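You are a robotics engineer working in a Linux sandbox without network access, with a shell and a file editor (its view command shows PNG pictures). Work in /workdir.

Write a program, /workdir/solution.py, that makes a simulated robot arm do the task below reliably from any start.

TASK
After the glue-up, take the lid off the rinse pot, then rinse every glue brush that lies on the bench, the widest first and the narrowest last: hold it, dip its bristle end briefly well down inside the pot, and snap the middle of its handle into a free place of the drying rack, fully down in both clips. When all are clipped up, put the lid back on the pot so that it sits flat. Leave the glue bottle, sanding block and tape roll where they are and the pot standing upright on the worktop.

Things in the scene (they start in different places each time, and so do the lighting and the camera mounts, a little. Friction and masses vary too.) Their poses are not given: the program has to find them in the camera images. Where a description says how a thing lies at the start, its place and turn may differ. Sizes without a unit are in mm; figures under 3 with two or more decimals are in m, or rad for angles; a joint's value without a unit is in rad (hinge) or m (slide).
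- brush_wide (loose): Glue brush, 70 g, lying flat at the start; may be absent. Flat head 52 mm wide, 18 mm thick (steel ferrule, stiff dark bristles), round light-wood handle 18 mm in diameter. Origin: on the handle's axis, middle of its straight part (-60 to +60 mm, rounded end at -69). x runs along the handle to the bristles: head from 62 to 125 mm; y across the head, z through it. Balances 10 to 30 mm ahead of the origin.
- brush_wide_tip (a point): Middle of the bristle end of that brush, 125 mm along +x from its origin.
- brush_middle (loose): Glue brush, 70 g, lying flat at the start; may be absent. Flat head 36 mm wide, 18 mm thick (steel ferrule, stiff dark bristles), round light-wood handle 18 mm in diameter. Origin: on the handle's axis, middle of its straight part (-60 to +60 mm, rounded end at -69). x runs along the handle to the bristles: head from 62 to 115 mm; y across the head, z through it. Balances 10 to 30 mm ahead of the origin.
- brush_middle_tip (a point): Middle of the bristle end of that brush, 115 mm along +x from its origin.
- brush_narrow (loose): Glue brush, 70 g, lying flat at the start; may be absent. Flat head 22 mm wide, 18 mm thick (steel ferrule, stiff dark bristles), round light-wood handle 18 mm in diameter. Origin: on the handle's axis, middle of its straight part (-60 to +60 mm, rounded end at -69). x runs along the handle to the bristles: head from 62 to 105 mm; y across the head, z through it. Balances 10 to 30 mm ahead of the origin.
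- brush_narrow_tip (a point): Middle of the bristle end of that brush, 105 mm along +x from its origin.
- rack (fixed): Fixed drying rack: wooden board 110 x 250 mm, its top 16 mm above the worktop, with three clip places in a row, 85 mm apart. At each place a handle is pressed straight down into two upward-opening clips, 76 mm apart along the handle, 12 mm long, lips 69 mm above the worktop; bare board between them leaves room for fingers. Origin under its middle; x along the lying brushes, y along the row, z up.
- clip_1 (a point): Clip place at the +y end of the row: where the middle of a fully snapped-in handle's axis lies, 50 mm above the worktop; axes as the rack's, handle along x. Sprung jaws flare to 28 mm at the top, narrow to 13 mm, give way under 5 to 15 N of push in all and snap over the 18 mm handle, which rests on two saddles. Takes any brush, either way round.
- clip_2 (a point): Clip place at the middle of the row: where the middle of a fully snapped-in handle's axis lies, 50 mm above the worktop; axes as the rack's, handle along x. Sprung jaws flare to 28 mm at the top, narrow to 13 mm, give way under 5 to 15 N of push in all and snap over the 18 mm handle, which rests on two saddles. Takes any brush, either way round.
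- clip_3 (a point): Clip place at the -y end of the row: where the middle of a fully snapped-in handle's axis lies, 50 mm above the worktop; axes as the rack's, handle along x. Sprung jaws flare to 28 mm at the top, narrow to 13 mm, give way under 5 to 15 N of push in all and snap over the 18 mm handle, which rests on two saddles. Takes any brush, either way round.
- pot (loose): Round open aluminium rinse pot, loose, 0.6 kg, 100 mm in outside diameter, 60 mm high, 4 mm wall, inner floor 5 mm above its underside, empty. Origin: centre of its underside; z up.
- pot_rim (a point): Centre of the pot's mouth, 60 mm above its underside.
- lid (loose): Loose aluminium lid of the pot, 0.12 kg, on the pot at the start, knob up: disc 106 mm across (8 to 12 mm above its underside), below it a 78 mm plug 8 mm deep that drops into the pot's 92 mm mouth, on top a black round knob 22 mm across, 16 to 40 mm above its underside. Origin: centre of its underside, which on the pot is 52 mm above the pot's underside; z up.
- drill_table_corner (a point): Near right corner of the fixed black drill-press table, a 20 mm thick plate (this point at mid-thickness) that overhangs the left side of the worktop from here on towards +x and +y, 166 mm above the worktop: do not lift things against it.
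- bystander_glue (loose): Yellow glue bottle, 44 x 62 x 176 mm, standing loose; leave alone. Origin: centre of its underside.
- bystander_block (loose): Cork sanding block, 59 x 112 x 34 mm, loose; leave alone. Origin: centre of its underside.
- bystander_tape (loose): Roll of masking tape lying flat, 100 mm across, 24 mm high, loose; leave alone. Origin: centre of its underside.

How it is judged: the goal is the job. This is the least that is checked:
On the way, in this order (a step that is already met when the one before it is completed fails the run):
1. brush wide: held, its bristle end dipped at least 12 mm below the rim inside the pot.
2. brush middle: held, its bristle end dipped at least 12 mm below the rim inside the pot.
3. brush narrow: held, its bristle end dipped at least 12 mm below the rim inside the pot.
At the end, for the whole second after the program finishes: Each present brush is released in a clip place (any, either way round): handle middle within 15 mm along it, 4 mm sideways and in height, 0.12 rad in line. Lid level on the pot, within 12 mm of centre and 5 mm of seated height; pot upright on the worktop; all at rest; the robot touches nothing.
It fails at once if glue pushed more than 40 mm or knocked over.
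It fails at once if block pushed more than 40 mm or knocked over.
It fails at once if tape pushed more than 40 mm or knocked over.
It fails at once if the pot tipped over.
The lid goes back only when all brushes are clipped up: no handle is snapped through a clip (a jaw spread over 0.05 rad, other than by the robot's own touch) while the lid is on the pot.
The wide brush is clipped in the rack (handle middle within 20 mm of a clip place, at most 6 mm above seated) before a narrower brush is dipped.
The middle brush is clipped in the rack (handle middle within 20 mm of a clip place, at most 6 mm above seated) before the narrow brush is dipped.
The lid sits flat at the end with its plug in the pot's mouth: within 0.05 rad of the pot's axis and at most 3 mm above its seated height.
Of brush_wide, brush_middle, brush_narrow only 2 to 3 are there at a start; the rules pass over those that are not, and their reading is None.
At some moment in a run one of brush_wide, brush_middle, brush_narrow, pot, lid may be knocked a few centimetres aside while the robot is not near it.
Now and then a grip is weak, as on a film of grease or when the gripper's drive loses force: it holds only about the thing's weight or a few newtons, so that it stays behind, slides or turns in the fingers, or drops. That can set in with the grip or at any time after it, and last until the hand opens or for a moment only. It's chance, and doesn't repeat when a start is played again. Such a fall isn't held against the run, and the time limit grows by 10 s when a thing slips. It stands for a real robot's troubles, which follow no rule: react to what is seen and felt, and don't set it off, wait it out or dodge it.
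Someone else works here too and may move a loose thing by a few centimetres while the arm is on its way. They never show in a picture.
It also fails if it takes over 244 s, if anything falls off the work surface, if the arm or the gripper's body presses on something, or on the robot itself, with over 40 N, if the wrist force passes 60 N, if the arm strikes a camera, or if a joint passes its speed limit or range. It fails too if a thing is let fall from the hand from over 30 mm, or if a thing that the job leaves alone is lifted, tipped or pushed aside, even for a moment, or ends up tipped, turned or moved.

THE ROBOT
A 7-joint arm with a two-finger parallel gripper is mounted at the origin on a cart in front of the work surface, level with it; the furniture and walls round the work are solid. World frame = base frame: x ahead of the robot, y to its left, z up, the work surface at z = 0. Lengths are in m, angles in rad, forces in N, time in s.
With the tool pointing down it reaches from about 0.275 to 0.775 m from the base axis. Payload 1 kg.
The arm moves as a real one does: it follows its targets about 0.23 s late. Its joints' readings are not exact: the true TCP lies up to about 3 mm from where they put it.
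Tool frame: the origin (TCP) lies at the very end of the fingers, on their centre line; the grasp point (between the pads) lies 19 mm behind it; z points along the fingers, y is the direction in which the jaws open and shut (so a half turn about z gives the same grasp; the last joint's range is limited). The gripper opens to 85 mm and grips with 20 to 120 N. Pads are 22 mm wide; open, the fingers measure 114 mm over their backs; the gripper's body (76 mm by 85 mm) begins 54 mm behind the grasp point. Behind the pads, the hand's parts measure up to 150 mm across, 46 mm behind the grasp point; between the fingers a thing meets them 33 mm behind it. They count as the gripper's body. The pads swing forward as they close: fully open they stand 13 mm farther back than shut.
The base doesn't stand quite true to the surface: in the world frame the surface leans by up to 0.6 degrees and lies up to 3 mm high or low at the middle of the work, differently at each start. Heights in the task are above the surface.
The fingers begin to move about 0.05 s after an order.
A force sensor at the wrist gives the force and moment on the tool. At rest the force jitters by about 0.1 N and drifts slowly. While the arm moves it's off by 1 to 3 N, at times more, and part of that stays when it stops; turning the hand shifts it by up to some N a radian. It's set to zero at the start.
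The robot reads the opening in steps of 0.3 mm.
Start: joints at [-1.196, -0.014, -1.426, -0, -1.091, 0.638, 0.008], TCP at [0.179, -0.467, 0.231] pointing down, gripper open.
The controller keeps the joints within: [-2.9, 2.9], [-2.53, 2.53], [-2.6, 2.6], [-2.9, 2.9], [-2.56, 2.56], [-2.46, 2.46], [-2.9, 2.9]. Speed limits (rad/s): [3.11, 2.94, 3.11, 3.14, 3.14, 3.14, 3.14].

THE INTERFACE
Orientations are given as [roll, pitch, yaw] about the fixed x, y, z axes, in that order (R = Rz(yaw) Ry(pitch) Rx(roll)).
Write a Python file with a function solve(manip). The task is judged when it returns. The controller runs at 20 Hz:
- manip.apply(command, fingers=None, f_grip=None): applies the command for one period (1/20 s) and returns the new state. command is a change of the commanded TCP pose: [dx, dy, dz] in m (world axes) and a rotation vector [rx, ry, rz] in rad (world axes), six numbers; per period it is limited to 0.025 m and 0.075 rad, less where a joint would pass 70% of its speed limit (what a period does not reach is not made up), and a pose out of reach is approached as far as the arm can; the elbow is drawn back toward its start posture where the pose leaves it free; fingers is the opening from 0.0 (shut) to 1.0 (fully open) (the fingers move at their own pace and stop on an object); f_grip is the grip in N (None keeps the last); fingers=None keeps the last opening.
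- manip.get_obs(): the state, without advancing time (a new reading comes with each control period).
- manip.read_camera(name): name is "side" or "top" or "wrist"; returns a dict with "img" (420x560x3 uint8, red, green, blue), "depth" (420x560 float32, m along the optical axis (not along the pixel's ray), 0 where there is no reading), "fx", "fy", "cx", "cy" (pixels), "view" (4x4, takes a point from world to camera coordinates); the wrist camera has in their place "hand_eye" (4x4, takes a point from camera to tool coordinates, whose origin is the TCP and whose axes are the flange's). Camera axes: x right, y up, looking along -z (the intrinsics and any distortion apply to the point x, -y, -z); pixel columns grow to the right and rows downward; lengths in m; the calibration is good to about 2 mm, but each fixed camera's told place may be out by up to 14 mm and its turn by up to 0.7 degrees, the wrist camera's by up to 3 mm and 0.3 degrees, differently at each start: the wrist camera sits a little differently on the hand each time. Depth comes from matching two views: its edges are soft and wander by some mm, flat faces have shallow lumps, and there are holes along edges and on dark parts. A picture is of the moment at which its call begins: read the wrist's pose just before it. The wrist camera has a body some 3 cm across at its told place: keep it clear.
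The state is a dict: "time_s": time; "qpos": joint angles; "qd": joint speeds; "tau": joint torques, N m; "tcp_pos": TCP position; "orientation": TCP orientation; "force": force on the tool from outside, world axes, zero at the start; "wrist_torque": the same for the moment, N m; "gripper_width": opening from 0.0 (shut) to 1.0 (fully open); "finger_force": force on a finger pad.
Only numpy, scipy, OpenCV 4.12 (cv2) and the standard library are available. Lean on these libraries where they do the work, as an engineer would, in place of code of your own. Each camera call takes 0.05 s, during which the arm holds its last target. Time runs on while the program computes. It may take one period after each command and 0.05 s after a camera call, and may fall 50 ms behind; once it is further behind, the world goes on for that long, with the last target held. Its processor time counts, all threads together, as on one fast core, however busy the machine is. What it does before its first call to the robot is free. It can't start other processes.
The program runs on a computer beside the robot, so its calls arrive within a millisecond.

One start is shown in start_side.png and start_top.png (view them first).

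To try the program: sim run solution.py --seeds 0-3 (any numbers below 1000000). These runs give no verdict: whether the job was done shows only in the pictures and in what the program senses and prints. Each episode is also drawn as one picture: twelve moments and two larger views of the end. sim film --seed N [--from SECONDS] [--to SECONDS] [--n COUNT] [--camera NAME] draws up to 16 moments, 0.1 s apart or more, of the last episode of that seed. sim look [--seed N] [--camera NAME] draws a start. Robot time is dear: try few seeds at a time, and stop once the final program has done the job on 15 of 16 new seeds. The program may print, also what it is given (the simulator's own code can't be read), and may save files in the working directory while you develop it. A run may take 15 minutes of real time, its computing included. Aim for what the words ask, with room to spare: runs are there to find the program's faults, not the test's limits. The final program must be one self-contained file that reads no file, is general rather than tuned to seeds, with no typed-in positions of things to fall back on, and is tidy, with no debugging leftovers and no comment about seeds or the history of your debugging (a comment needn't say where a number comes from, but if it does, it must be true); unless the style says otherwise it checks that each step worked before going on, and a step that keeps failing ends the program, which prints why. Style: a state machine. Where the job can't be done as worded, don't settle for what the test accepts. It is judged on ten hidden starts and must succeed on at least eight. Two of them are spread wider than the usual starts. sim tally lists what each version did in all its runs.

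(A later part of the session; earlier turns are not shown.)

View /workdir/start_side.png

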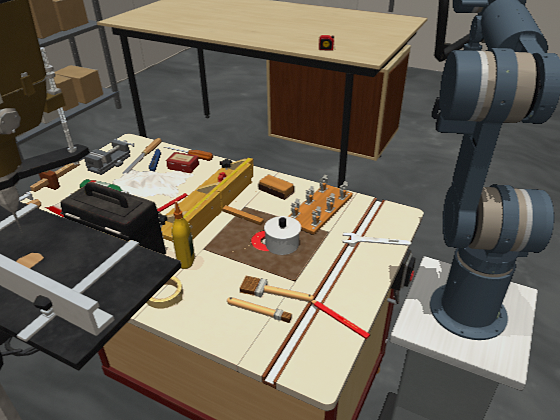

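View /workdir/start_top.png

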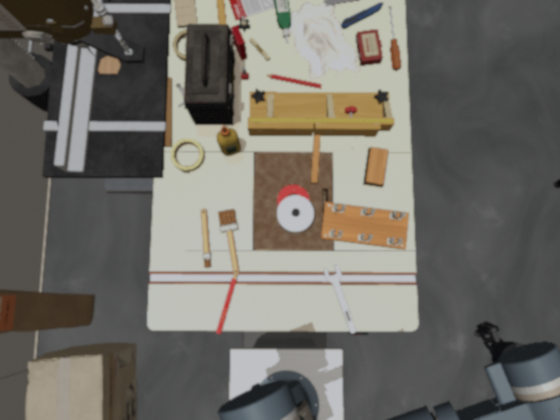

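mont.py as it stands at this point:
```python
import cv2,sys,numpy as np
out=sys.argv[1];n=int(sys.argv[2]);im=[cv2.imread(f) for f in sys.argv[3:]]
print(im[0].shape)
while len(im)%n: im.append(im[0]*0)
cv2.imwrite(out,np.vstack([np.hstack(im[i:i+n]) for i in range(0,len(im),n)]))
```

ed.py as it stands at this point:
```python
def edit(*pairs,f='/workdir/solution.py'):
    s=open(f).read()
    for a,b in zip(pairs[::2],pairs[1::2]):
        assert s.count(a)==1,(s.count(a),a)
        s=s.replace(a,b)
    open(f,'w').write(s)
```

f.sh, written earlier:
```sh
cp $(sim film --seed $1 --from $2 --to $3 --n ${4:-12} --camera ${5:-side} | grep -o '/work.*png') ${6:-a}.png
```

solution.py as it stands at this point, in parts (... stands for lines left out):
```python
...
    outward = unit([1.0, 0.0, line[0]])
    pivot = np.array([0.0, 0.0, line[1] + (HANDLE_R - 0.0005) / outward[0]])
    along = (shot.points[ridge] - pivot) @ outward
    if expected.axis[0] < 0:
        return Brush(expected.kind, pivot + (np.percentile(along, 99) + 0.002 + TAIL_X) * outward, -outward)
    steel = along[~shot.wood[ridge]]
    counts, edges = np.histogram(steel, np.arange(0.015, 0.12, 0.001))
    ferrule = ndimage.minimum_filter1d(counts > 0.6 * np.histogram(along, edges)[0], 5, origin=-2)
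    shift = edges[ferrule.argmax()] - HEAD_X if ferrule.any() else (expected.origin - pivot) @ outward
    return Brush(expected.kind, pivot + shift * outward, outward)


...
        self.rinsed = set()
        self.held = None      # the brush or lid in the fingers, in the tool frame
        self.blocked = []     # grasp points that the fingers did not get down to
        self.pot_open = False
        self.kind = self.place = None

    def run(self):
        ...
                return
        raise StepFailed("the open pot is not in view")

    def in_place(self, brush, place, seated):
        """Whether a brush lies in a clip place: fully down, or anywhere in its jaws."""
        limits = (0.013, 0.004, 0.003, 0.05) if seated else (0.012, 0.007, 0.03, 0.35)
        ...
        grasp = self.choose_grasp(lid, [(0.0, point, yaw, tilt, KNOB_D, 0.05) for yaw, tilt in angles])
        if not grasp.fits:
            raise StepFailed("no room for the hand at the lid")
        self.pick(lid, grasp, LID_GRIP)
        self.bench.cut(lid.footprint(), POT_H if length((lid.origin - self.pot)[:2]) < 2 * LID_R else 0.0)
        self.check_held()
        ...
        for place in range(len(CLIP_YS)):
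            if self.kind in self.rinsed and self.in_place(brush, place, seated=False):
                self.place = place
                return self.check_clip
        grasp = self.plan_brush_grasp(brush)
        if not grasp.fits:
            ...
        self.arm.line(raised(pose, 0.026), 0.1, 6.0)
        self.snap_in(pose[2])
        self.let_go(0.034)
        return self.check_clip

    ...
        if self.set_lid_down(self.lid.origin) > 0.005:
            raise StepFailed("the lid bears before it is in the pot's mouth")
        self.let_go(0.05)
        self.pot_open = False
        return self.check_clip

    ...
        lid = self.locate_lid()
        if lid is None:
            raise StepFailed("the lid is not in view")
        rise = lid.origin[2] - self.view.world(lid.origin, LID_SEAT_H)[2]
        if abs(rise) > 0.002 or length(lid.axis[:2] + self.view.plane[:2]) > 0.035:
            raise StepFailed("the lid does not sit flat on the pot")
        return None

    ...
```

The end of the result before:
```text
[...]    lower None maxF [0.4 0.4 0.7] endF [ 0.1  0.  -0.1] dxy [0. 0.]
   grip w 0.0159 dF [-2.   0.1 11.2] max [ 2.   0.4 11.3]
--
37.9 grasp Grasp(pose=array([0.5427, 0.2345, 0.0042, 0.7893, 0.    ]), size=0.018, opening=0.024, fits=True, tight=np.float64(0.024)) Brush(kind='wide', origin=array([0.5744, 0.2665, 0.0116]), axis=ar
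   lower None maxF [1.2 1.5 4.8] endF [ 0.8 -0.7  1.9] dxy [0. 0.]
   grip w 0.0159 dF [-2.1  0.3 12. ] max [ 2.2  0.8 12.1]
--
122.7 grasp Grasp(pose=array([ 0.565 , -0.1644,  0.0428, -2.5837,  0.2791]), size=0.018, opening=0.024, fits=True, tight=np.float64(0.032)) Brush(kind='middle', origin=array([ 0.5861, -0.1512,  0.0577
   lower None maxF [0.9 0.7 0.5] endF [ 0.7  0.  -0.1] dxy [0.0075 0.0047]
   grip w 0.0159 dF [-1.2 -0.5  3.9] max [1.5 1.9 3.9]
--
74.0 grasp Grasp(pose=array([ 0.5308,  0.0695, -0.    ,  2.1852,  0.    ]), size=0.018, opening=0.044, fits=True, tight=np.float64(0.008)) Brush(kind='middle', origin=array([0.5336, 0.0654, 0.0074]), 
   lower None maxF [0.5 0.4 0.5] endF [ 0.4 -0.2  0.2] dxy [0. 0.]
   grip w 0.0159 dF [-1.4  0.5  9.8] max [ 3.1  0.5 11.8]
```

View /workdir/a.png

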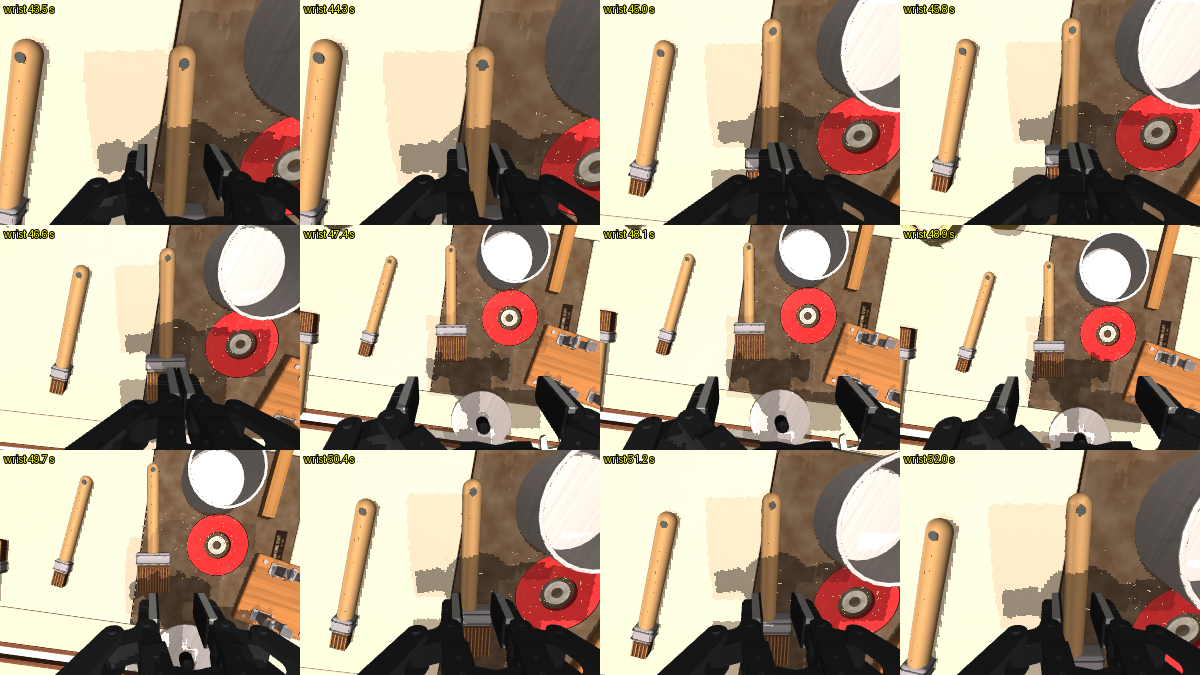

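```bash
cd /workdir; grep -A4 "held.*False" r/56554.txt | cut -c1-170; python3 - <<'E'
import cv2,numpy as np
cv2.imwrite('m.png',np.vstack([cv2.imread(f'pics/film_37_{s}.png')[675:] for s in(4,6,111,114)]))
E
sh f.sh 6 43.5 46 4 wrist a;sh f.sh 6 131 134 4 wrist b; python3 mont.py a.png 2 a.png b.png
```

View /workdir/m.png

View /workdir/a.png

```text
45.0 held #19 False [ 0.0359  0.     -0.0066] [-1.    -0.    -0.008] ff 47 w 0.0159 q [ 0.4  0.3 -1.4 -0.  -0.9  0.5 -0.4]
46.2 held #20 True [ 0.0359  0.     -0.0066] [-1.     -0.     -0.0082] ff 47 w 0.0159 q [ 0.4  0.3 -1.3 -0.  -0.9  0.6 -0.4]
46.2 == recover ok wide
47.8 held #22 True [ 0.0359  0.     -0.0067] [-1.     -0.     -0.0082] ff 47 w 0.0159 q [ 0.3  0.3 -1.4  0.  -0.9  0.5 -0.8]
   lower None maxF [0.5 0.5 0.5] endF [-0.   0.1 -0.2] dxy [0. 0.]
--
133.5 held #53 False [-0.0327  0.     -0.0148] [0.9614 0.     0.275 ] ff 48 w 0.0159 q [-0.5  0.1 -1.6  0.2 -0.9  0.4  2.1]
133.9 held #54 True [-0.0327  0.     -0.0148] [0.9616 0.     0.2746] ff 48 w 0.0159 q [-0.5  0.1 -1.6  0.2 -0.9  0.4  2.1]
133.9 == recover ok middle
138.8 held #56 True [-0.0337  0.     -0.015 ] [0.9615 0.     0.2748] ff 48 w 0.0159 q [-0.7  0.1 -1.6  0.2 -0.9  0.3 -0.7]
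   lower None maxF [0.6 0.2 0.6] endF [ 0.   0.2 -0.2] dxy [0. 0.]
--
181.8 held #70 False [ 0.0115  0.     -0.0068] [-0.9999 -0.     -0.0136] ff 0 w 0.0305 q [-0.3  1.  -0.7  0.9 -0.8  1.3 -2. ]
182.2 == recover ok narrow
182.2 grasp Grasp(pose=array([0.6457, 0.1036, 0.0035, 1.8991, 0.    ]), size=0.018, opening=0.024, fits=True, tight=np.float64(0.016)) Brush(kind='narrow', origin=array([
183.8 grasp Grasp(pose=array([0.6304, 0.1775, 0.0041, 2.5351, 0.    ]), size=0.018, opening=0.044, fits=True, tight=0.0) Brush(kind='narrow', origin=array([0.6345, 0.1746
185.2 grasp Grasp(pose=array([0.6138, 0.1894, 0.0043, 2.5252, 0.    ]), size=0.018, opening=0.044, fits=True, tight=0.0) Brush(kind='narrow', origin=array([0.6342, 0.1749
(900, 1200, 3)
```

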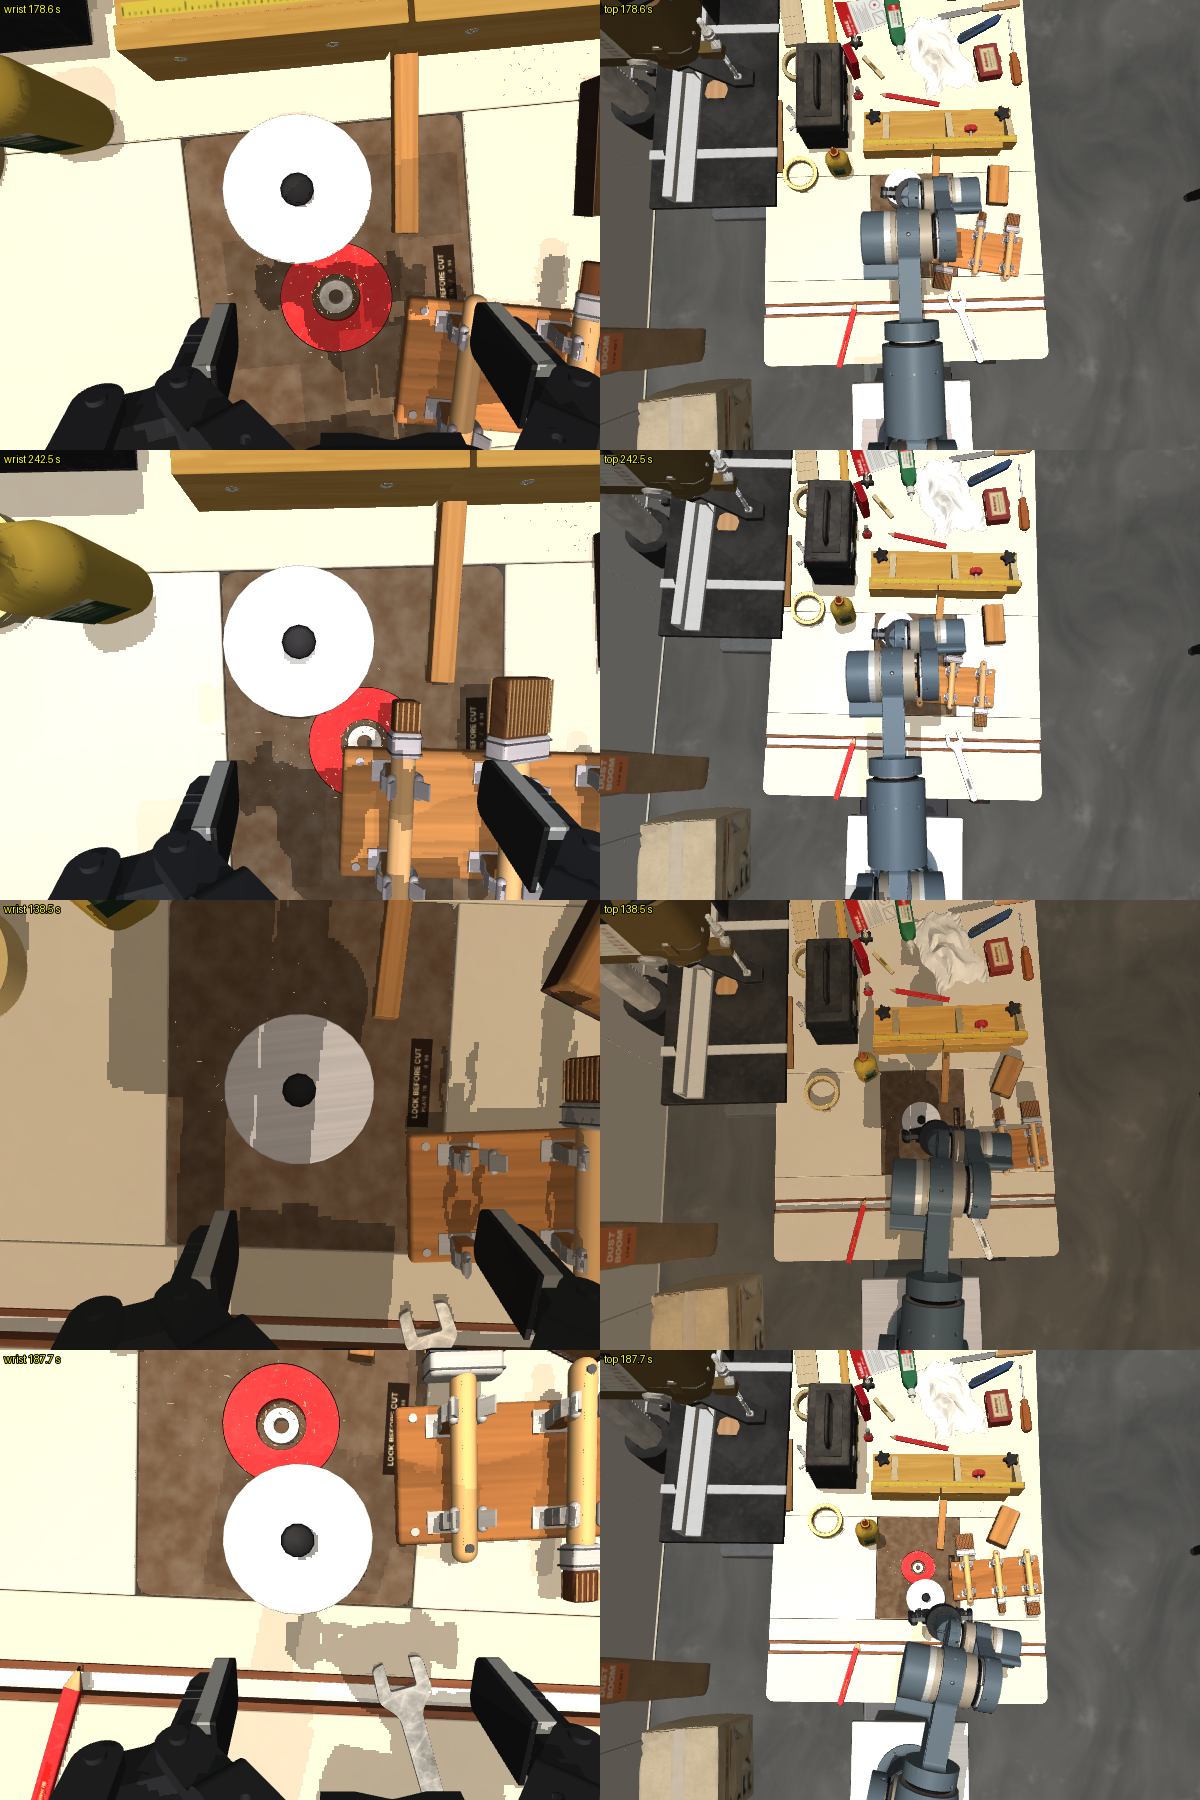

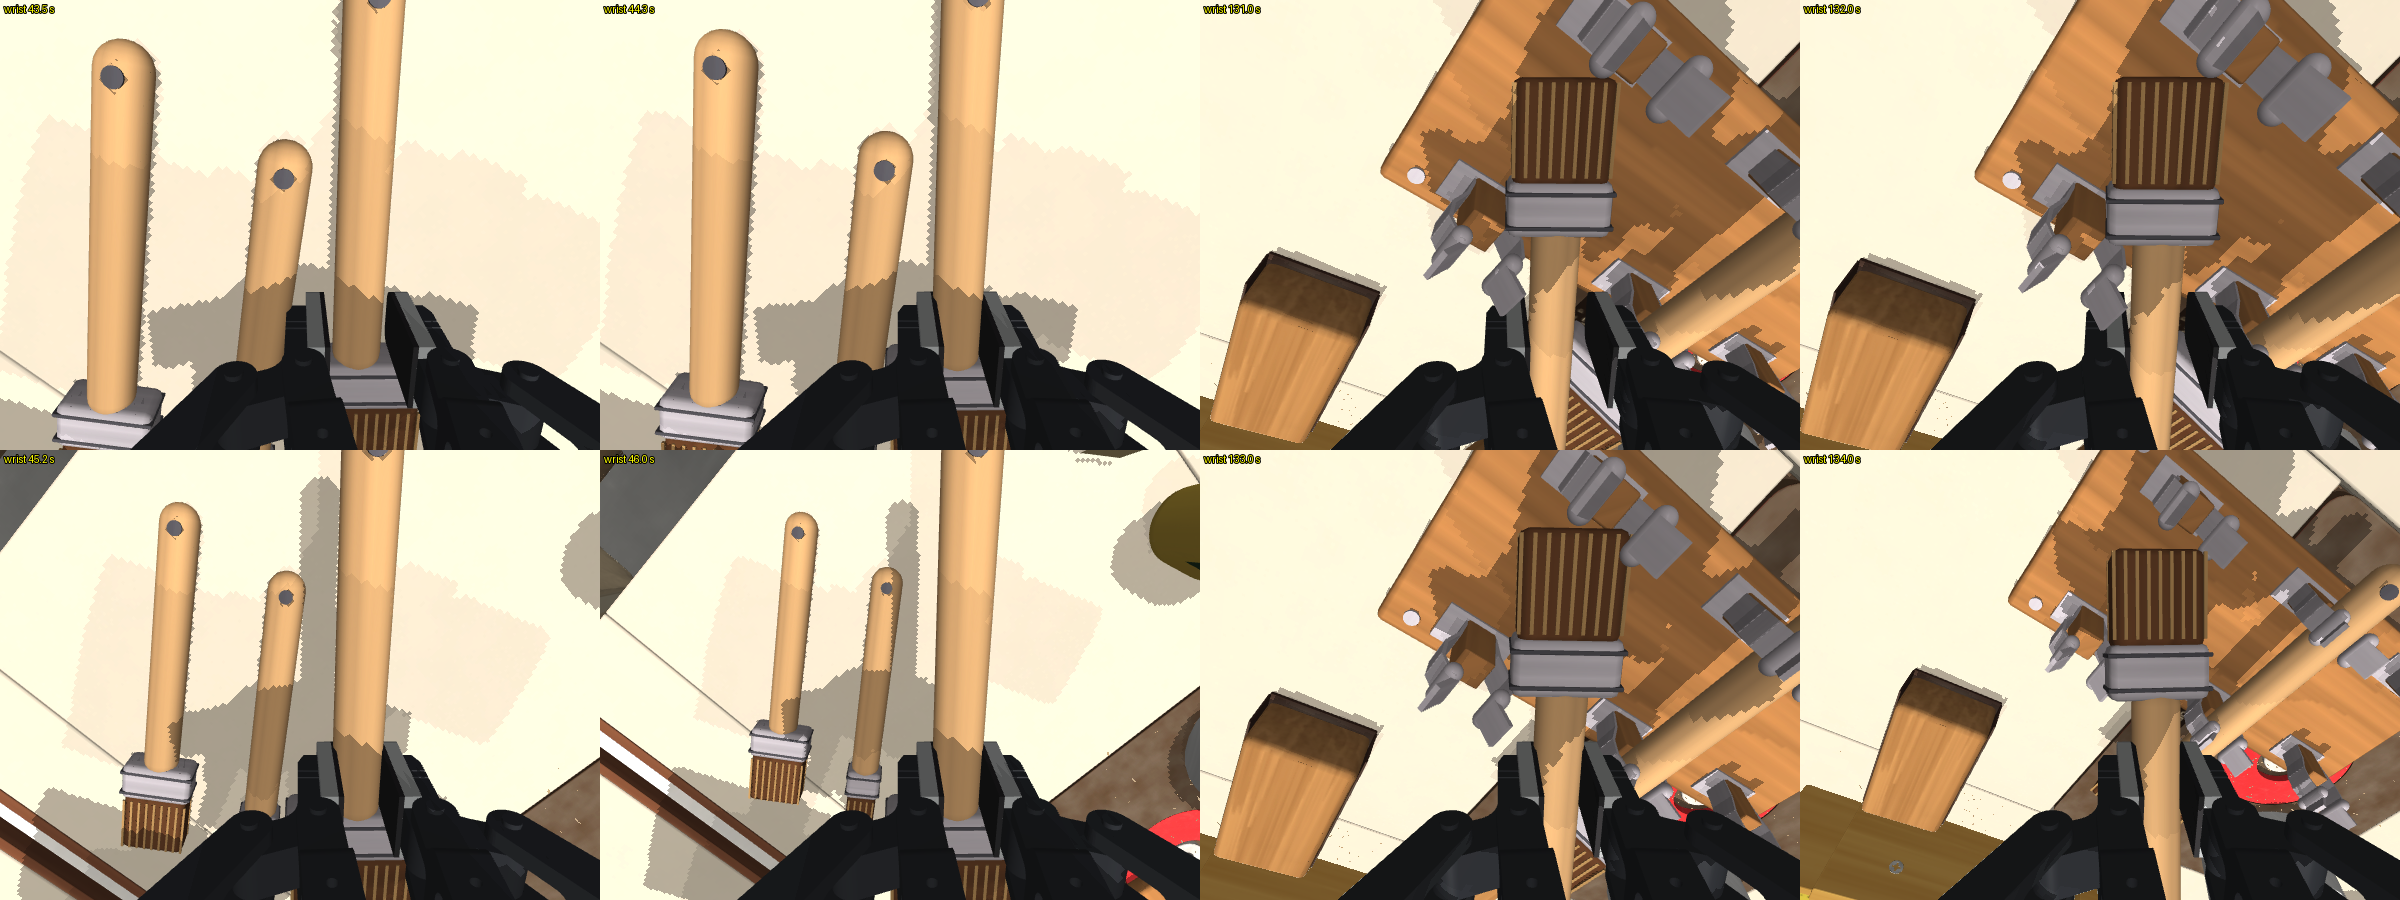

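```bash
cd /workdir; python3 - <<'E'
from ed import edit
edit('''    if expected.axis[0] < 0:
        return Brush(expected.kind, pivot + (np.percentile(along, 99) + 0.002 + TAIL_X) * outward, -outward)
''','''    shift = (expected.origin - pivot) @ outward
    if expected.axis[0] < 0:
        seen = np.percentile(along, 99) + 0.002 + TAIL_X
        tail_out_of_view = ridge[:3].any()
        return Brush(expected.kind, pivot + (max(seen, shift) if tail_out_of_view else seen) * outward, -outward)
''','''    shift = edges[ferrule.argmax()] - HEAD_X if ferrule.any() else (expected.origin - pivot) @ outward
''','''    if ferrule.any():
        shift = edges[ferrule.argmax()] - HEAD_X
''','''        self.pick(lid, grasp, LID_GRIP)''','''        if self.sits_flat(lid):
            self.pot = self.view.world(lid.origin)
        self.pot_open = False    # until the lid is parked
        self.pick(lid, grasp, LID_GRIP)''',
'''        self.pot_open = False
        return self.check_clip''','''        return self.check_clip''',
'''        rise = lid.origin[2] - self.view.world(lid.origin, LID_SEAT_H)[2]
        if abs(rise) > 0.002 or length(lid.axis[:2] + self.view.plane[:2]) > 0.035:
''','''        if not self.sits_flat(lid):
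''','''    def in_place(self''','''    def sits_flat(self, lid):
        """Whether the lid just seen is level, and as low as it is with its plug in the pot."""
        rise = lid.origin[2] - self.view.world(lid.origin, LID_SEAT_H)[2]
        return abs(rise) < 0.002 and length(lid.axis[:2] + self.view.plane[:2]) < 0.035

    def in_place(self''')
E
awk 'length>120' solution.py; sed -n '/^# -* the job/,$p' solution.py
```

```bash
cd /workdir; sim run solution.py --seeds 2000-2007
```

```text
# ---------------------------------------------------------------- the job

# Hand poses (x, y, tilt) from which the camera covers the reachable part of the bench.
SURVEY_POSES = [(0.44, -0.2, -0.33), (0.52, -0.02, -0.45), (0.54, 0.2, -0.5), (0.37, 0.2, -0.33), (0.34, -0.04, -0.2)]
SURVEY_Z = 0.31
BRUSH_GRIP, LID_GRIP, LOOSE_GRIP = 48.0, 36.0, 20.0
GRASP_X = 0.010        # towards the brush's balance point, yet between the clips
FINGER_GAP = 0.0015    # between the fingertips and what a thing lies on
APPROACH = 0.065
DIP_TILT, DIP_DEPTH = 1.0, 0.035
MAX_FAILURES = 4
TIME_LIMIT, SLIP_ALLOWANCE = 244.0, 10.0


@dataclass
class Grasp:
    pose: np.ndarray
    size: float
    opening: float
    fits: bool
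    tight: float = 0.0    # the last stretch of the approach, on which the hand may touch something

    def backed_off(self, distance):
        return hand_pose(self.pose[:3], *self.pose[3:], distance * UP)


class Job:
    """Each state is a method that does one step, checks it, and returns the next state."""

    def __init__(self, manip):
        self.manip, self.arm = manip, Arm(manip)
        self.camera = np.asarray(manip.read_camera("wrist")["hand_eye"])[:3, 3]
        self.camera_shift = np.zeros(3)
        self.calibrated = False
        self.bench = self.rack = self.lid = self.pot = self.shot = self.view = None
        self.loose = {}       # kind: the brush as last seen, for those still to be clipped up
        self.clipped = {}     # kind: clip place
        self.rinsed = set()
        self.held = None      # the brush or lid in the fingers, in the tool frame
        self.blocked = []     # grasp points that the fingers did not get down to
        self.pot_open = False
        self.kind = self.place = None

    def run(self):
        state, failures = self.survey, {}
        while state is not None:
            if self.arm.state["time_s"] > TIME_LIMIT + SLIP_ALLOWANCE * sum(failures.values()):
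                print(f"Stopped before {state.__name__}: out of time.")
                return
            try:
                state = state()
            except StepFailed as error:
                print(f"{self.arm.state['time_s']:.1f} s, {state.__name__}: {error}")
                step = state.__name__, self.kind
                failures[step] = failures.get(step, 0) + 1
                if failures[step] > MAX_FAILURES:
                    print(f"Stopped: {state.__name__} keeps failing ({error}).")
                    return
                state = error.remedy or self.recover
        print(f"Done: rinsed and clipped up {', '.join(self.clipped)}; the lid is back on the pot.")

    # ------------------------------------------------------------ getting about

    def hull(self):
        hand = hand_hull(max(self.arm.opening, self.arm.width), self.camera)
        return hand if self.held is None else np.vstack([hand, self.held.hull()])

    def travel(self, goal):
        """Take the lowest, straightest way that keeps hand and load clear of everything."""
        start, hull, options = self.arm.pose, self.hull(), []
        # A brush rides high enough for its head to clear the bench should it swing down.
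        levels = (0.125, 0.16, 0.0, 0.23, 0.30) if isinstance(self.held, Brush) else (0.0, 0.115, 0.16, 0.23, 0.30)
        for pull, z in product((0.0, 0.07), levels):
            a, b = (raised(pose, max(z - pose[2], 0)) for pose in (start, goal))
            middle = (a + b) / 2
            reach = length(middle[:2])
            middle[:2] *= max(reach - pull, REACH[0]) / reach
            via = [middle] if pull or reach < REACH[0] - 0.02 else []
            poses = trajectory([start, a, *via, b, goal])
            crowding = self.bench.crowding(placed(hull, poses), 0.025, 0.025)
            cost = np.sum(crowding ** 2) + 4e-5 * len(options)
            options.append((cost, poses))
            if not crowding.any():
                break
        self.arm.follow(min(options, key=lambda option: option[0])[1])

    def snap(self):
        self.shot = Shot(self.manip.get_obs(), self.manip.read_camera("wrist"), self.camera_shift)
        return self.shot

    def look(self):
        self.view = HeightMap.from_shot(self.snap(), self.bench.map.plane, self.held is not None)
        self.bench.update(self.view)
        return self.view

    def look_at(self, point, yaw, height=0.2, tilt=-0.25, aside=0.0):
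        """Bring the camera over a point, at about this yaw unless something is in the way."""
        if self.held is None:
            self.arm.opening = STROKE
        hull, options, sight_point = self.hull(), [], self.camera - [0.0, aside, 0.0]
        for swing, pull, lift in product((0.0, 0.8, -0.8, 1.6, -1.6, np.pi), (0.0, 0.04), (0.0, 0.06)):
            pose = hand_pose(point - pull * direction(heading(point)), yaw + swing, tilt, sight_point)
            pose[:2] *= np.clip(length(pose[:2]), REACH[0] - 0.02, REACH[1]) / length(pose[:2])
            pose[2] = self.bench.map.world(point, height + lift)[2]
            reachable = wrist_yaw(pose[3], pose, 2.6)
            if reachable is not None:
                pose[3] = reachable
                sight = np.linspace(placed(self.camera[None], pose)[0, 0], point, 12)
                sight = sight[sight[:, 2] > 0.125]
                cost = (60 * self.bench.crowding(placed(hull, pose)[0], 0.025, 0.02)
                        + 20 * self.bench.crowding(sight, 0.035, 0.0) + 0.3 * abs(swing) + 4 * (pull + lift))
                options.append((cost, pose))
        self.travel(min(options, key=lambda option: option[0])[1])
        return self.look()

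    def choose_grasp(self, thing, candidates):
        """The best of (cost, point, yaw, tilt, size, opening), given the room round the thing.
        At a pinch the hand may brush against the job's own things, but against nothing else."""
        own = thing.footprint() | (length(GRID_XY - self.pot[:2]) < LID_R + 0.006)
        for other in [self.rack, self.lid, *self.loose.values()]:
            own |= other.footprint()
        everything, foreign = self.bench.obstacles(thing.footprint(0.004)), self.bench.obstacles(own)
        hulls = {opening: hand_hull(opening, self.camera) for opening in {c[-1] for c in candidates}}

        def gaps(pose, opening, fields):
            """The fingertips are meant to come down close to what the thing lies on."""
            hull = hulls[opening]
            return self.bench.gaps(placed(hull, pose)[0], np.where(hull[:, 2] > -0.005, -0.003, 0.003), fields)

        options = []
        for cost, point, yaw, tilt, size, opening in candidates:
            yaw = wrist_yaw(yaw, point, 2.7 - abs(tilt))
            if yaw is not None:
                pose = np.r_[point, yaw, tilt]
                room, foreign_room = gaps(pose, opening, everything), gaps(pose, opening, foreign)
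                fits = (room.min() > -0.0065 and foreign_room.min() > 0.002
                        and all(length(point - tried) > 0.008 for tried in self.blocked))
                wanted = np.interp(-hulls[opening][:, 2], (0.04, 0.1), (0.006, 0.018))
                cost += 600 * max((wanted - room).max(), 0) + 300 * max(0.012 - foreign_room.min(), 0)
                cost += strain(pose) + 0.15 * abs(yaw - self.arm.pose[3]) + 100 * (not fits)
                options.append((cost, Grasp(pose, size, opening, fits)))
        grasp = min(options, key=lambda option: option[0])[1]
        for back in np.arange(-0.004, APPROACH - 0.012, 0.004):
            if gaps(grasp.backed_off(back), grasp.opening, everything).min() < 0.003:
                grasp.tight = back + 0.012
        return grasp

    def pick(self, thing, grasp, force):
        """Come in along the fingers, make sure the thing has not moved, grip it and lift it."""
        before, above = self.view, grasp.backed_off(APPROACH)
        self.arm.opening = grasp.opening
        self.travel(above)
        if before.differs(self.look(), thing.footprint(0.0)):
            raise StepFailed("it was moved")
        self.arm.line(grasp.backed_off(grasp.tight), 0.1, 6.0)
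        if grasp.tight:
            stopped = self.arm.lower(grasp.pose[2], 0.008, self.arm.wait(0.1), 10.0, (grasp.pose - above)[:3])
            if stopped is not None and stopped > grasp.pose[2] + 0.003:
                self.blocked.append(grasp.pose[:3])
                self.arm.line(above, limit=30.0)
                raise StepFailed("the fingers do not get down beside it")
        width = self.arm.grip(force)
        if not -0.005 < width - grasp.size < 0.004:
            self.arm.release(min(max(grasp.opening, width + 0.01), STROKE))
            self.arm.line(above)
            raise StepFailed(f"the fingers shut to {width * 1000:.0f} mm")
        self.blocked.clear()
        to_tool = self.arm.rotation.inv()
        self.held = replace(thing, origin=to_tool.apply(thing.origin - self.arm.position) * [1, 0, 1],
                            axis=unit(to_tool.apply(thing.axis) * [1, 0, 1]))
        self.arm.line(above, 0.15, 32.0)

    def pick_brush(self, brush, grasp):
        self.pick(brush, grasp, BRUSH_GRIP)
        self.bench.cut(brush.footprint(), 0.0 if brush.flat else POT_H)
        self.check_held()

    def measure_held(self):
        """Look at what is in the fingers; returns whether it has stayed as it was."""
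        before = self.held
        if isinstance(before, Brush) and before.origin @ before.axis < -HEAD_X:
            return not self.arm.dropped    # held by the head, the camera sees neither end
        now = lid_in_hand(self.snap()) if isinstance(before, Lid) else brush_in_hand(self.snap(), before)
        if now is None:
            return False
        self.held = now
        return length(now.origin - before.origin) < 0.007 and length(now.axis - before.axis) < 0.1

    def check_held(self):
        if not self.measure_held():
            raise StepFailed("it has shifted in the fingers")

    def let_go(self, opening):
        self.arm.release(opening)
        self.held = None
        self.arm.line(raised(self.arm.pose, 0.05))

    # ------------------------------------------------------------ keeping track of things

    def locate_lid(self):
        self.look_at(self.lid.origin, self.arm.pose[3] / 2, 0.17 + self.lid.origin[2] / 2)
        lid = find_lid(self.view, self.shot)
        if lid is not None:
            self.lid = lid
        return lid

    def locate_brush(self):
        """Look closely at the brush being worked on, and at what is round it."""
        for _ in range(3):
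            last = self.loose[self.kind]
            view = self.look_at(last.point(0.025), self.plan_brush_grasp(last).pose[3], 0.2 if last.flat else 0.25)
            if self.kind not in self.note_brushes(find_brushes(view)):
                raise StepFailed(f"the {self.kind} brush is not where it was", self.survey)
            if length(self.loose[self.kind].origin - last.origin) < 0.02:
                break
        self.lid = find_lid(view, self.shot) or self.lid
        pot = find_pot(view)
        self.pot = self.pot if pot is None else pot
        return self.loose[self.kind]

    def locate_pot(self, yaw, height, aside=0.0):
        """Find the open pot, looking past what the fingers hold."""
        for lift in (0.0, 0.1):
            pot = find_pot(self.look_at(self.pot, yaw, height + lift, 0.0, aside))
            if pot is not None and length(pot - self.pot) > 0.015:
                self.pot = pot
                pot = find_pot(self.look_at(pot, yaw, height, 0.0, aside))
            self.check_held()
            if pot is not None:
                self.pot = pot
                return
        raise StepFailed("the open pot is not in view")

    def sits_flat(self, lid):
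        """Whether the lid just seen is level, and as low as it is with its plug in the pot."""
        rise = lid.origin[2] - self.view.world(lid.origin, LID_SEAT_H)[2]
        return abs(rise) < 0.002 and length(lid.axis[:2] + self.view.plane[:2]) < 0.035

    def in_place(self, brush, place, seated):
        """Whether a brush lies in a clip place: fully down, or anywhere in its jaws."""
        limits = (0.013, 0.004, 0.003, 0.05) if seated else (0.012, 0.007, 0.03, 0.35)
        return np.all(np.abs(self.rack.offset(brush, place)) < limits)

    def note_brushes(self, brushes):
        """Take in sightings; returns the kinds seen. Only a brush that lies flat shows its width
        for sure: any other is taken for the one being worked on, if that is missing."""
        brushes = [b for b in brushes
                   if not any(self.in_place(b, place, seated=False) for place in self.clipped.values())]
        seen = {}
        for brush in brushes:
            if brush.flat and brush.match > 0.65 and brush.kind not in self.clipped:
                seen.setdefault(brush.kind, brush)
        for brush in sorted(brushes, key=lambda b: b.kind != self.kind):
            kind = self.kind if self.kind in self.loose and self.kind not in seen else brush.kind
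            others = [other for name, other in {**self.loose, **seen}.items() if name != kind]
            if (kind not in seen and kind not in self.clipped and (kind == self.kind or brush.match > 0.65)
                    and all(length(brush.origin - other.origin) > 0.015 for other in others)):
                seen[kind] = replace(brush, kind=kind)
        self.loose.update(seen)
        return set(seen)

    def plan_brush_grasp(self, brush):
        """Square across the middle of the handle if there is room. Any other hold, leaning,
        near an end or by the head, only serves to bring the brush into the open."""
        width, end = BRUSHES[brush.kind]
        holds = [(x, 2 * HANDLE_R) for x in (GRASP_X, -0.005, 0.028, 0.045, -0.025, -0.048)] + [(end - 0.015, width)]
        candidates = []
        for way in (1, -1):
            yaw, slope = heading(way * brush.axis), -np.arcsin(way * brush.axis[2])
            square = 0.0 if brush.flat else np.clip(slope, -0.6, 0.6)
            later = self.plan_clip(Brush(brush.kind, np.array([-way * GRASP_X, 0, -0.007]), np.array([way, 0, 0.0])))[0]
            for (x, size), lean, play in product(holds, (0.0, 0.22, -0.22, 0.38, -0.38), (0.026, 0.013, 0.006)):
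                tilt = np.clip(square + lean, -0.6, 0.6)
                point = hand_pose(brush.point(x), yaw, tilt, (FINGER_GAP - HANDLE_R) * UP)[:3]
                point[2] = max(point[2], self.view.world(point, FINGER_GAP + 0.011 * abs(np.sin(tilt)))[2])
                regrip = lean != 0 or abs(x) > GRASP_X
                cost = later + 3 * regrip + 15 * lean ** 2 + 25 * abs(x - GRASP_X) + 30 * (0.026 - play)
                candidates.append((cost, point, yaw, tilt, size, size + play))
        return self.choose_grasp(brush, candidates)

    def plan_clip(self, held):
        """The free place and way round that leave most room: (cost, place, seated hand pose)."""
        hull, options = np.vstack([held.head(), held.point(TAIL_X)]), []
        hand = hand_hull(0.034, self.camera)
< truncated lines 285-308 >
...lt])
            if self.bench is None:
                self.arm.line(pose, 0.38)
            else:
                self.travel(pose)
            shots.append(self.snap())
        views = [HeightMap.from_shot(shot) for shot in shots]
        if self.calibrated:
            self.view = HeightMap.merged(views)
            self.bench.update(self.view)
        else:
            self.bench = Bench(views)
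            self.view = self.bench.map
            self.rack = find_rack(self.view)
            if self.rack is None:
                raise StepFailed("no rack found")
        lids = [(length(lid.origin[:2] - view.eye[:2]), lid)
                for view, lid in zip(views, map(find_lid, views, shots)) if lid is not None]
        if lids:
            self.lid = min(lids, key=lambda option: option[0])[1]
        elif self.lid is None or not self.pot_open or not self.loose:
            raise StepFailed("no lid found knob up")
        pot = find_pot(self.view) if self.calibrated else self.view.world(self.lid.origin)
        self.pot = self.pot if pot is None else pot
        seen = self.note_brushes(find_brushes(self.view))
        for view in views:
            if len(seen) + len(self.clipped) < len(BRUSHES):
                seen |= self.note_brushes([b for b in find_brushes(view) if all(
                    length(b.origin - self.loose[kind].origin) > 0.03 for kind in seen)])
        if set(self.loose) - seen or len(seen) + len(self.clipped) < 2:
            raise StepFailed("a brush is missing")
        return self.decide

    def calibrate(self):
        """Find where the camera really sits on the hand, and with that the rack's exact pose:
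        sideways from two looks at the rack, in height by touching its board."""
        sightings = []
        for swing in (-1.5, 0.0):
            rack = find_rack(self.look_at(self.rack.origin, self.rack.yaw + swing), self.rack)
            if rack is None:
                raise StepFailed("the rack is not in view")
            sightings.append((rack, self.shot.rotation))
        (first, first_turn), (rack, last_turn) = sightings
        self.arm.opening = 0.0
        board = self.view.world((rack.seat(0) + rack.seat(1)) / 2, BOARD_H)
        self.travel(hand_pose(board + 0.09 * UP, rack.yaw))
        self.arm.line(hand_pose(board + 0.008 * UP, rack.yaw), 0.15, 6.0)
        touched = self.arm.lower(board[2] - 0.009, 0.004, self.arm.wait(0.15), 2.5)
        self.arm.line(hand_pose(board + 0.09 * UP, rack.yaw), limit=30.0)
        if touched is None:
            raise StepFailed("the rack's board was not felt")
        shift = np.linalg.solve(np.vstack([(last_turn - first_turn)[:2], last_turn[2]]),
                                np.r_[(first.origin - rack.origin)[:2], touched - board[2]])
        if length(shift) > 0.012:
            raise StepFailed("the looks at the rack disagree")
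        self.camera_shift += shift
        self.rack = Rack(rack.origin + last_turn @ shift, rack.yaw)
        self.bench.map.plane = self.view.plane + (touched - board[2]) * UP
        self.calibrated = True
        return self.decide

    def decide(self):
        if not self.calibrated:
            return self.calibrate
        self.kind = next((kind for kind in BRUSHES if kind in self.loose), None)
        return self.grasp_brush if self.kind and self.pot_open else self.grasp_lid

    def grasp_lid(self):
        lid = self.locate_lid()
        if lid is None:
            raise StepFailed("the lid is not where it was", self.survey)
        slope, point = np.arccos(lid.axis[2]), lid.origin + (LID_TOP + 0.004) * lid.axis
        if slope < 0.07:
            angles = [(self.arm.pose[3] + swing, 0.0) for swing in np.arange(12) * np.pi / 6]
        else:
            angles = [(heading(lid.axis), slope), (heading(-lid.axis), -slope)]
        grasp = self.choose_grasp(lid, [(0.0, point, yaw, tilt, KNOB_D, 0.05) for yaw, tilt in angles])
        if not grasp.fits:
            raise StepFailed("no room for the hand at the lid")
        if self.sits_flat(lid):
            self.pot = self.view.world(lid.origin)
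        self.pot_open = False    # until the lid is parked
        self.pick(lid, grasp, LID_GRIP)
        self.bench.cut(lid.footprint(), POT_H if length((lid.origin - self.pot)[:2]) < 2 * LID_R else 0.0)
        self.check_held()
        return self.park_lid if self.loose else self.cover_pot

    def set_lid_down(self, point):
        """Lower the held lid until it bears; returns how far above the point it then is."""
        def resting():
            tilt = np.clip(self.levelling_tilt(self.held), -0.5, 0.5)
            return hand_pose(point, self.arm.pose[3], tilt, self.held.origin)

        self.travel(raised(resting(), 0.04))
        self.measure_held()
        pose = resting()
        self.arm.line(raised(pose, 0.012), 0.035, 5.0)
        rest = self.arm.wait(0.1)
        if self.arm.lower(pose[2] + 0.003, 0.008, rest, 3.0) is None:
            self.arm.lower(pose[2] - 0.004, 0.004, rest, 3.0)
        self.measure_held()
        return (self.arm.position + self.arm.rotation.apply(self.held.origin) - point)[2]

    def park_lid(self):
        outline = np.array([r * direction(a) for r in (0.015, 0.035, LID_R - 0.005) for a in np.arange(16) * np.pi / 8])
        spot, _ = self.bench.free_spot(outline, self.pot)
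        self.travel(hand_pose(spot + 0.09 * UP, heading(spot) + np.clip(self.arm.pose[3] - heading(spot), -1.5, 1.5)))
        self.lid = Lid(self.look().world(spot), UP)
        self.measure_held()
        if self.set_lid_down(self.lid.origin) > 0.015:
            raise StepFailed("something is under the lid")
        self.let_go(0.05)
        self.look()
        self.pot_open = True
        return self.decide

    def grasp_brush(self):
        brush = self.locate_brush()
        if self.kind != next(kind for kind in BRUSHES if kind in self.loose):
            return self.decide
        for place in range(len(CLIP_YS)):
            if self.kind in self.rinsed and self.in_place(brush, place, seated=False):
                self.place = place
                return self.check_clip
        grasp = self.plan_brush_grasp(brush)
        if not grasp.fits:
            if length((self.lid.origin - brush.origin)[:2]) < LID_R + 0.05:
                raise StepFailed("the lid is in the way", self.grasp_lid)
            raise StepFailed("no room for the hand at the brush", self.clear_neighbour)
        self.pick_brush(brush, grasp)
        square = abs(self.held.axis[2]) < 0.1 and abs(self.held.origin[0]) < 0.018
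        if not square:
            return self.lay_brush_down
        return self.clip_brush if self.kind in self.rinsed else self.dip_brush

    def clear_neighbour(self):
        """Move away a brush that lies against the one whose turn it is."""
        wanted = self.loose[self.kind]
        near = [(length(other.hull() - wanted.origin).min(), kind)
                for kind, other in self.loose.items() if kind != self.kind]
        if not near or min(near)[0] > 0.06:
            return self.decide
        self.kind = min(near)[1]
        brush = self.locate_brush()
        grasp = self.plan_brush_grasp(brush)
        if not grasp.fits:
            raise StepFailed("no room for the hand at the brush beside it either")
        self.pick_brush(brush, grasp)
        return self.lay_brush_down

    def dip_brush(self):
        """Tilt the brush bristles down, with the hand leaning out sideways, and dip it."""
        way = np.sign(self.held.axis[0])
        self.locate_pot(heading(self.pot) - 1.3 + (np.pi if way < 0 else 0.0), 0.15, 0.06)
        upright, hull, options = self.arm.pose, hand_hull(2 * HANDLE_R, self.camera), []
        for side, swing in product((-1, 1), (1.3, 1.05, 1.6)):
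            bearing = heading(self.pot) + side * swing
            tip = self.pot + (POT_H - DIP_DEPTH) * UP + 0.012 * direction(bearing)
            pose = hand_pose(tip, bearing if way > 0 else bearing - side * np.pi,
                             way * DIP_TILT + self.levelling_tilt(self.held), self.held.tip)
            cost = 200 * self.bench.crowding(placed(hull, pose)[0], 0.03) + abs(pose[3] - upright[3])
            options.append((cost, pose))
        dipped = min(options, key=lambda option: option[0])[1]
        above = raised(dipped, DIP_DEPTH + 0.035)
        self.travel(above)
        self.check_held()
        try:
            self.arm.line(dipped, 0.09, 5.0)
            self.check_held()
        finally:
            if not self.arm.dropped:
                self.arm.line(above, 0.15)
        self.travel(upright)
        pot = find_pot(self.look())
        if pot is None or length(pot - self.pot) > 0.015:
            raise StepFailed("the pot was not where the brush went down")
        self.rinsed.add(self.kind)
        self.check_held()
        return self.clip_brush

    def snap_in(self, seated_z):
        """Push down through the jaws, then slowly on until the saddles are felt."""
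        rest = self.arm.wait(0.1)
        if self.arm.lower(seated_z + 0.003, 0.014, rest, 28.0) is None:
            self.arm.lower(seated_z - 0.004, 0.004, rest, 14.0)

    def clip_brush(self):
        _, self.place, pose = self.plan_clip(self.held)
        self.travel(raised(pose, 0.07))
        self.look()
        self.check_held()
        _, self.place, pose = self.plan_clip(self.held)
        if length((pose - self.arm.pose)[[0, 1, 3]]) > 0.01:
            self.travel(raised(pose, 0.07))
        self.arm.line(raised(pose, 0.026), 0.1, 6.0)
        self.snap_in(pose[2])
        self.let_go(0.034)
        return self.check_clip

    def check_clip(self):
        """See that the brush is fully down, and that those before it still are."""
        brushes = find_brushes(self.look_at(self.rack.origin, self.rack.yaw, 0.24, -0.2))
        if self.kind is not None:
            self.clipped[self.kind] = self.place
            del self.loose[self.kind]
        for kind, place in list(self.clipped.items()):
            if not any(self.in_place(brush, place, seated=True) for brush in brushes):
                del self.clipped[kind]
                self.kind, self.place = kind, place
                perched = [brush for brush in brushes if self.in_place(brush, place, seated=False)]
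                self.loose[kind] = (replace(perched[0], kind=kind) if perched else
                                    Brush(kind, self.rack.seat(place), direction(self.rack.yaw), height=SEAT_H))
                raise StepFailed(f"the {kind} brush is not down in its clips",
                                 self.press_brush if perched and self.pot_open else None)
        return self.decide if self.pot_open else self.check_lid

    def press_brush(self):
        """Push a handle that rides in the jaws home with the shut fingertips."""
        self.arm.opening = 0.0
        pose = hand_pose(self.rack.seat(self.place) + HANDLE_R * UP, self.rack.yaw)
        self.travel(raised(pose, 0.06))
        self.arm.line(raised(pose, self.rack.offset(self.loose[self.kind], self.place)[2] + 0.008), 0.08, 6.0)
        self.snap_in(pose[2])
        self.arm.line(raised(pose, 0.06), limit=30.0)
        return self.check_clip

    def laying_pose(self, spot, yaw, tilt):
        """The hand pose with the gripped part of the handle just above the worktop, and how
        much higher the hand is when the low end of a slanting brush first touches."""
        pose = hand_pose(spot, yaw, tilt, self.held.origin)
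        gripped = placed(self.held.point(-self.held.origin[0] / self.held.axis[0])[None], pose)[0, 0]
        lowest = min(gripped[2] - HANDLE_R, pose[2] - 0.011 * abs(np.sin(tilt)))
        pose = raised(pose, spot[2] + 0.003 - lowest)
        return pose, max(spot[2] - placed(self.held.hull(), pose)[0, :, 2].min(), 0.0)

    def lay_brush_down(self):
        """Lay a badly held brush on a bare part of the bench, to take a fresh grip."""
        way, tilt = np.sign(self.held.axis[0]), np.clip(self.levelling_tilt(self.held), -0.5, 0.5)
        hand, options = hand_hull(0.044, self.camera), []
        for yaw in np.arange(-3, 4) * np.pi / 6:
            outline = Brush(self.kind, np.zeros(3), way * direction(yaw)).hull()
            spot, cost = self.bench.free_spot(outline, self.arm.position)
            pose, _ = self.laying_pose(spot, yaw, tilt)
            cost += 100 * self.bench.crowding(placed(hand, pose)[0], 0.015) + strain(pose)
            options.append((cost + 0.03 * abs(yaw - self.arm.pose[3]), spot, yaw))
        _, spot, yaw = min(options, key=lambda option: option[0])
        pose, early = self.laying_pose(spot, yaw, tilt)
        self.travel(raised(pose, early + 0.06))
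        spot = self.look().world(spot)
        self.measure_held()
        pose, early = self.laying_pose(spot, yaw, tilt)
        self.arm.line(raised(pose, early + 0.006), 0.08, 8.0)
        if early > 0.008:
            # With a light grip the brush turns in the fingers about its low end as the hand comes down.
            self.arm.step(self.arm.pose, LOOSE_GRIP)
            axis = self.arm.rotation.apply(self.held.axis)
            pose[:2] += unit(axis[:2]) * early * np.tan(np.arcsin(axis[2]) / 2)
            self.arm.line(raised(pose, 0.008), 0.04, 15.0)
        self.arm.lower(pose[2], 0.008, self.arm.wait(0.1), 4.0)
        self.loose[self.kind] = Brush(self.kind, spot + HANDLE_R * UP, way * direction(yaw))
        self.let_go(self.arm.width + 0.025)
        return self.decide

    def cover_pot(self):
        self.locate_pot(heading(self.pot), 0.15)
        self.lid = Lid(self.pot + LID_SEAT_H * UP, UP)
        if self.set_lid_down(self.lid.origin) > 0.005:
            raise StepFailed("the lid bears before it is in the pot's mouth")
        self.let_go(0.05)
        return self.check_clip

    def check_lid(self):
        lid = self.locate_lid()
        if lid is None:
            raise StepFailed("the lid is not in view")
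        if not self.sits_flat(lid):
            raise StepFailed("the lid does not sit flat on the pot")
        return None

    def recover(self):
        """Get clear; put down whatever is still in the fingers, or go and look for it."""
        self.arm.wait(0.3)
        if self.arm.dropped:
            below = self.bench.map.world(self.arm.position)
            if isinstance(self.held, Lid):
                self.lid = Lid(below, UP)
            else:
                axis = direction(heading(self.arm.rotation.apply(self.held.axis)))
                self.loose[self.kind] = Brush(self.kind, below + HANDLE_R * UP, axis)
            self.held, self.arm.gripping = None, False
        if self.arm.pose[2] < 0.1:
            self.arm.line(raised(self.arm.pose, 0.05), 0.15, 30.0)
        if self.held is not None:
            self.measure_held()
            return self.park_lid if isinstance(self.held, Lid) else self.lay_brush_down
        return self.decide if self.calibrated else self.survey


def solve(manip):
    Job(manip).run()
```

```text
seed 2000: ran (124.52 s, 2.58 s of it while the program computed)
  peaks (forces smoothed over 0.04 s; joint_speed as a share of its limit): {'wrist_N': 16.51, 'joint_speed': 0.52}; upsets: ['brush_middle was moved 18 mm at 25.5 s', 'brush_narrow knocked at 47.0 s']
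  printed:
    30.7 s, grasp_lid: it slipped out of the fingers
    Done: rinsed and clipped up middle, narrow; the lid is back on the pot.
seed 2001: ran (139.62 s, 2.62 s of it while the program computed)
  peaks (forces smoothed over 0.04 s; joint_speed as a share of its limit): {'wrist_N': 16.46, 'joint_speed': 0.54}
  printed:
    40.6 s, grasp_brush: it slipped out of the fingers
    Done: rinsed and clipped up wide, middle, narrow; the lid is back on the pot.
seed 2002: ran (113.89 s, 2.59 s of it while the program computed)
  peaks (forces smoothed over 0.04 s; joint_speed as a share of its limit): {'wrist_N': 16.07, 'joint_speed': 0.5}
  printed:
    69.5 s, grasp_brush: it slipped out of the fingers
    Done: rinsed and clipped up wide, narrow; the lid is back on the pot.
seed 2003: ran (104.31 s, 2.21 s of it while the program computed)
  peaks (forces smoothed over 0.04 s; joint_speed as a share of its limit): {'wrist_N': 16.53, 'joint_speed': 0.54}
  printed:
    Done: rinsed and clipped up wide, middle; the lid is back on the pot.
seed 2004: ran (119.64 s, 2.64 s of it while the program computed)
  peaks (forces smoothed over 0.04 s; joint_speed as a share of its limit): {'wrist_N': 15.95, 'joint_speed': 0.51}; upsets: ['brush_wide was moved 35 mm at 22.9 s', 'brush_wide knocked at 36.4 s']
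  printed:
    Done: rinsed and clipped up wide, middle; the lid is back on the pot.
seed 2005: ran (102.36 s, 2.46 s of it while the program computed)
  peaks (forces smoothed over 0.04 s; joint_speed as a share of its limit): {'wrist_N': 15.76, 'joint_speed': 0.49}; upsets: ['brush_wide knocked at 23.0 s', 'brush_wide was moved 27 mm at 35.5 s']
  printed:
    Done: rinsed and clipped up wide, narrow; the lid is back on the pot.
seed 2006: ran (116.04 s, 3.09 s of it while the program computed)
  peaks (forces smoothed over 0.04 s; joint_speed as a share of its limit): {'wrist_N': 15.54, 'joint_speed': 0.52}; upsets: ['brush_middle was moved 24 mm at 25.1 s', 'brush_narrow knocked at 45.2 s']
  printed:
    43.3 s, grasp_brush: it slipped out of the fingers
    Done: rinsed and clipped up middle, narrow; the lid is back on the pot.
seed 2007: ran (147.65 s, 2.85 s of it while the program computed)
  peaks (forces smoothed over 0.04 s; joint_speed as a share of its limit): {'wrist_N': 16.25, 'joint_speed': 0.52}; upsets: ['brush_wide was moved 34 mm at 22.0 s', 'brush_middle knocked at 31.0 s']
  printed:
    70.4 s, grasp_brush: it slipped out of the fingers
    Done: rinsed and clipped up wide, middle, narrow; the lid is back on the pot.
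seed 2000 drawn, picture: /workdir/pics/film_45_2000.png
seed 2001 drawn, picture: /workdir/pics/film_45_2001.png
seed 2002 drawn, picture: /workdir/pics/film_45_2002.png
seed 2003 drawn, picture: /workdir/pics/film_45_2003.png
seed 2004 drawn, picture: /workdir/pics/film_45_2004.png
seed 2005 drawn, picture: /workdir/pics/film_45_2005.png
seed 2006 drawn, picture: /workdir/pics/film_45_2006.png
seed 2007 drawn, picture: /workdir/pics/film_45_2007.png
8 run
```

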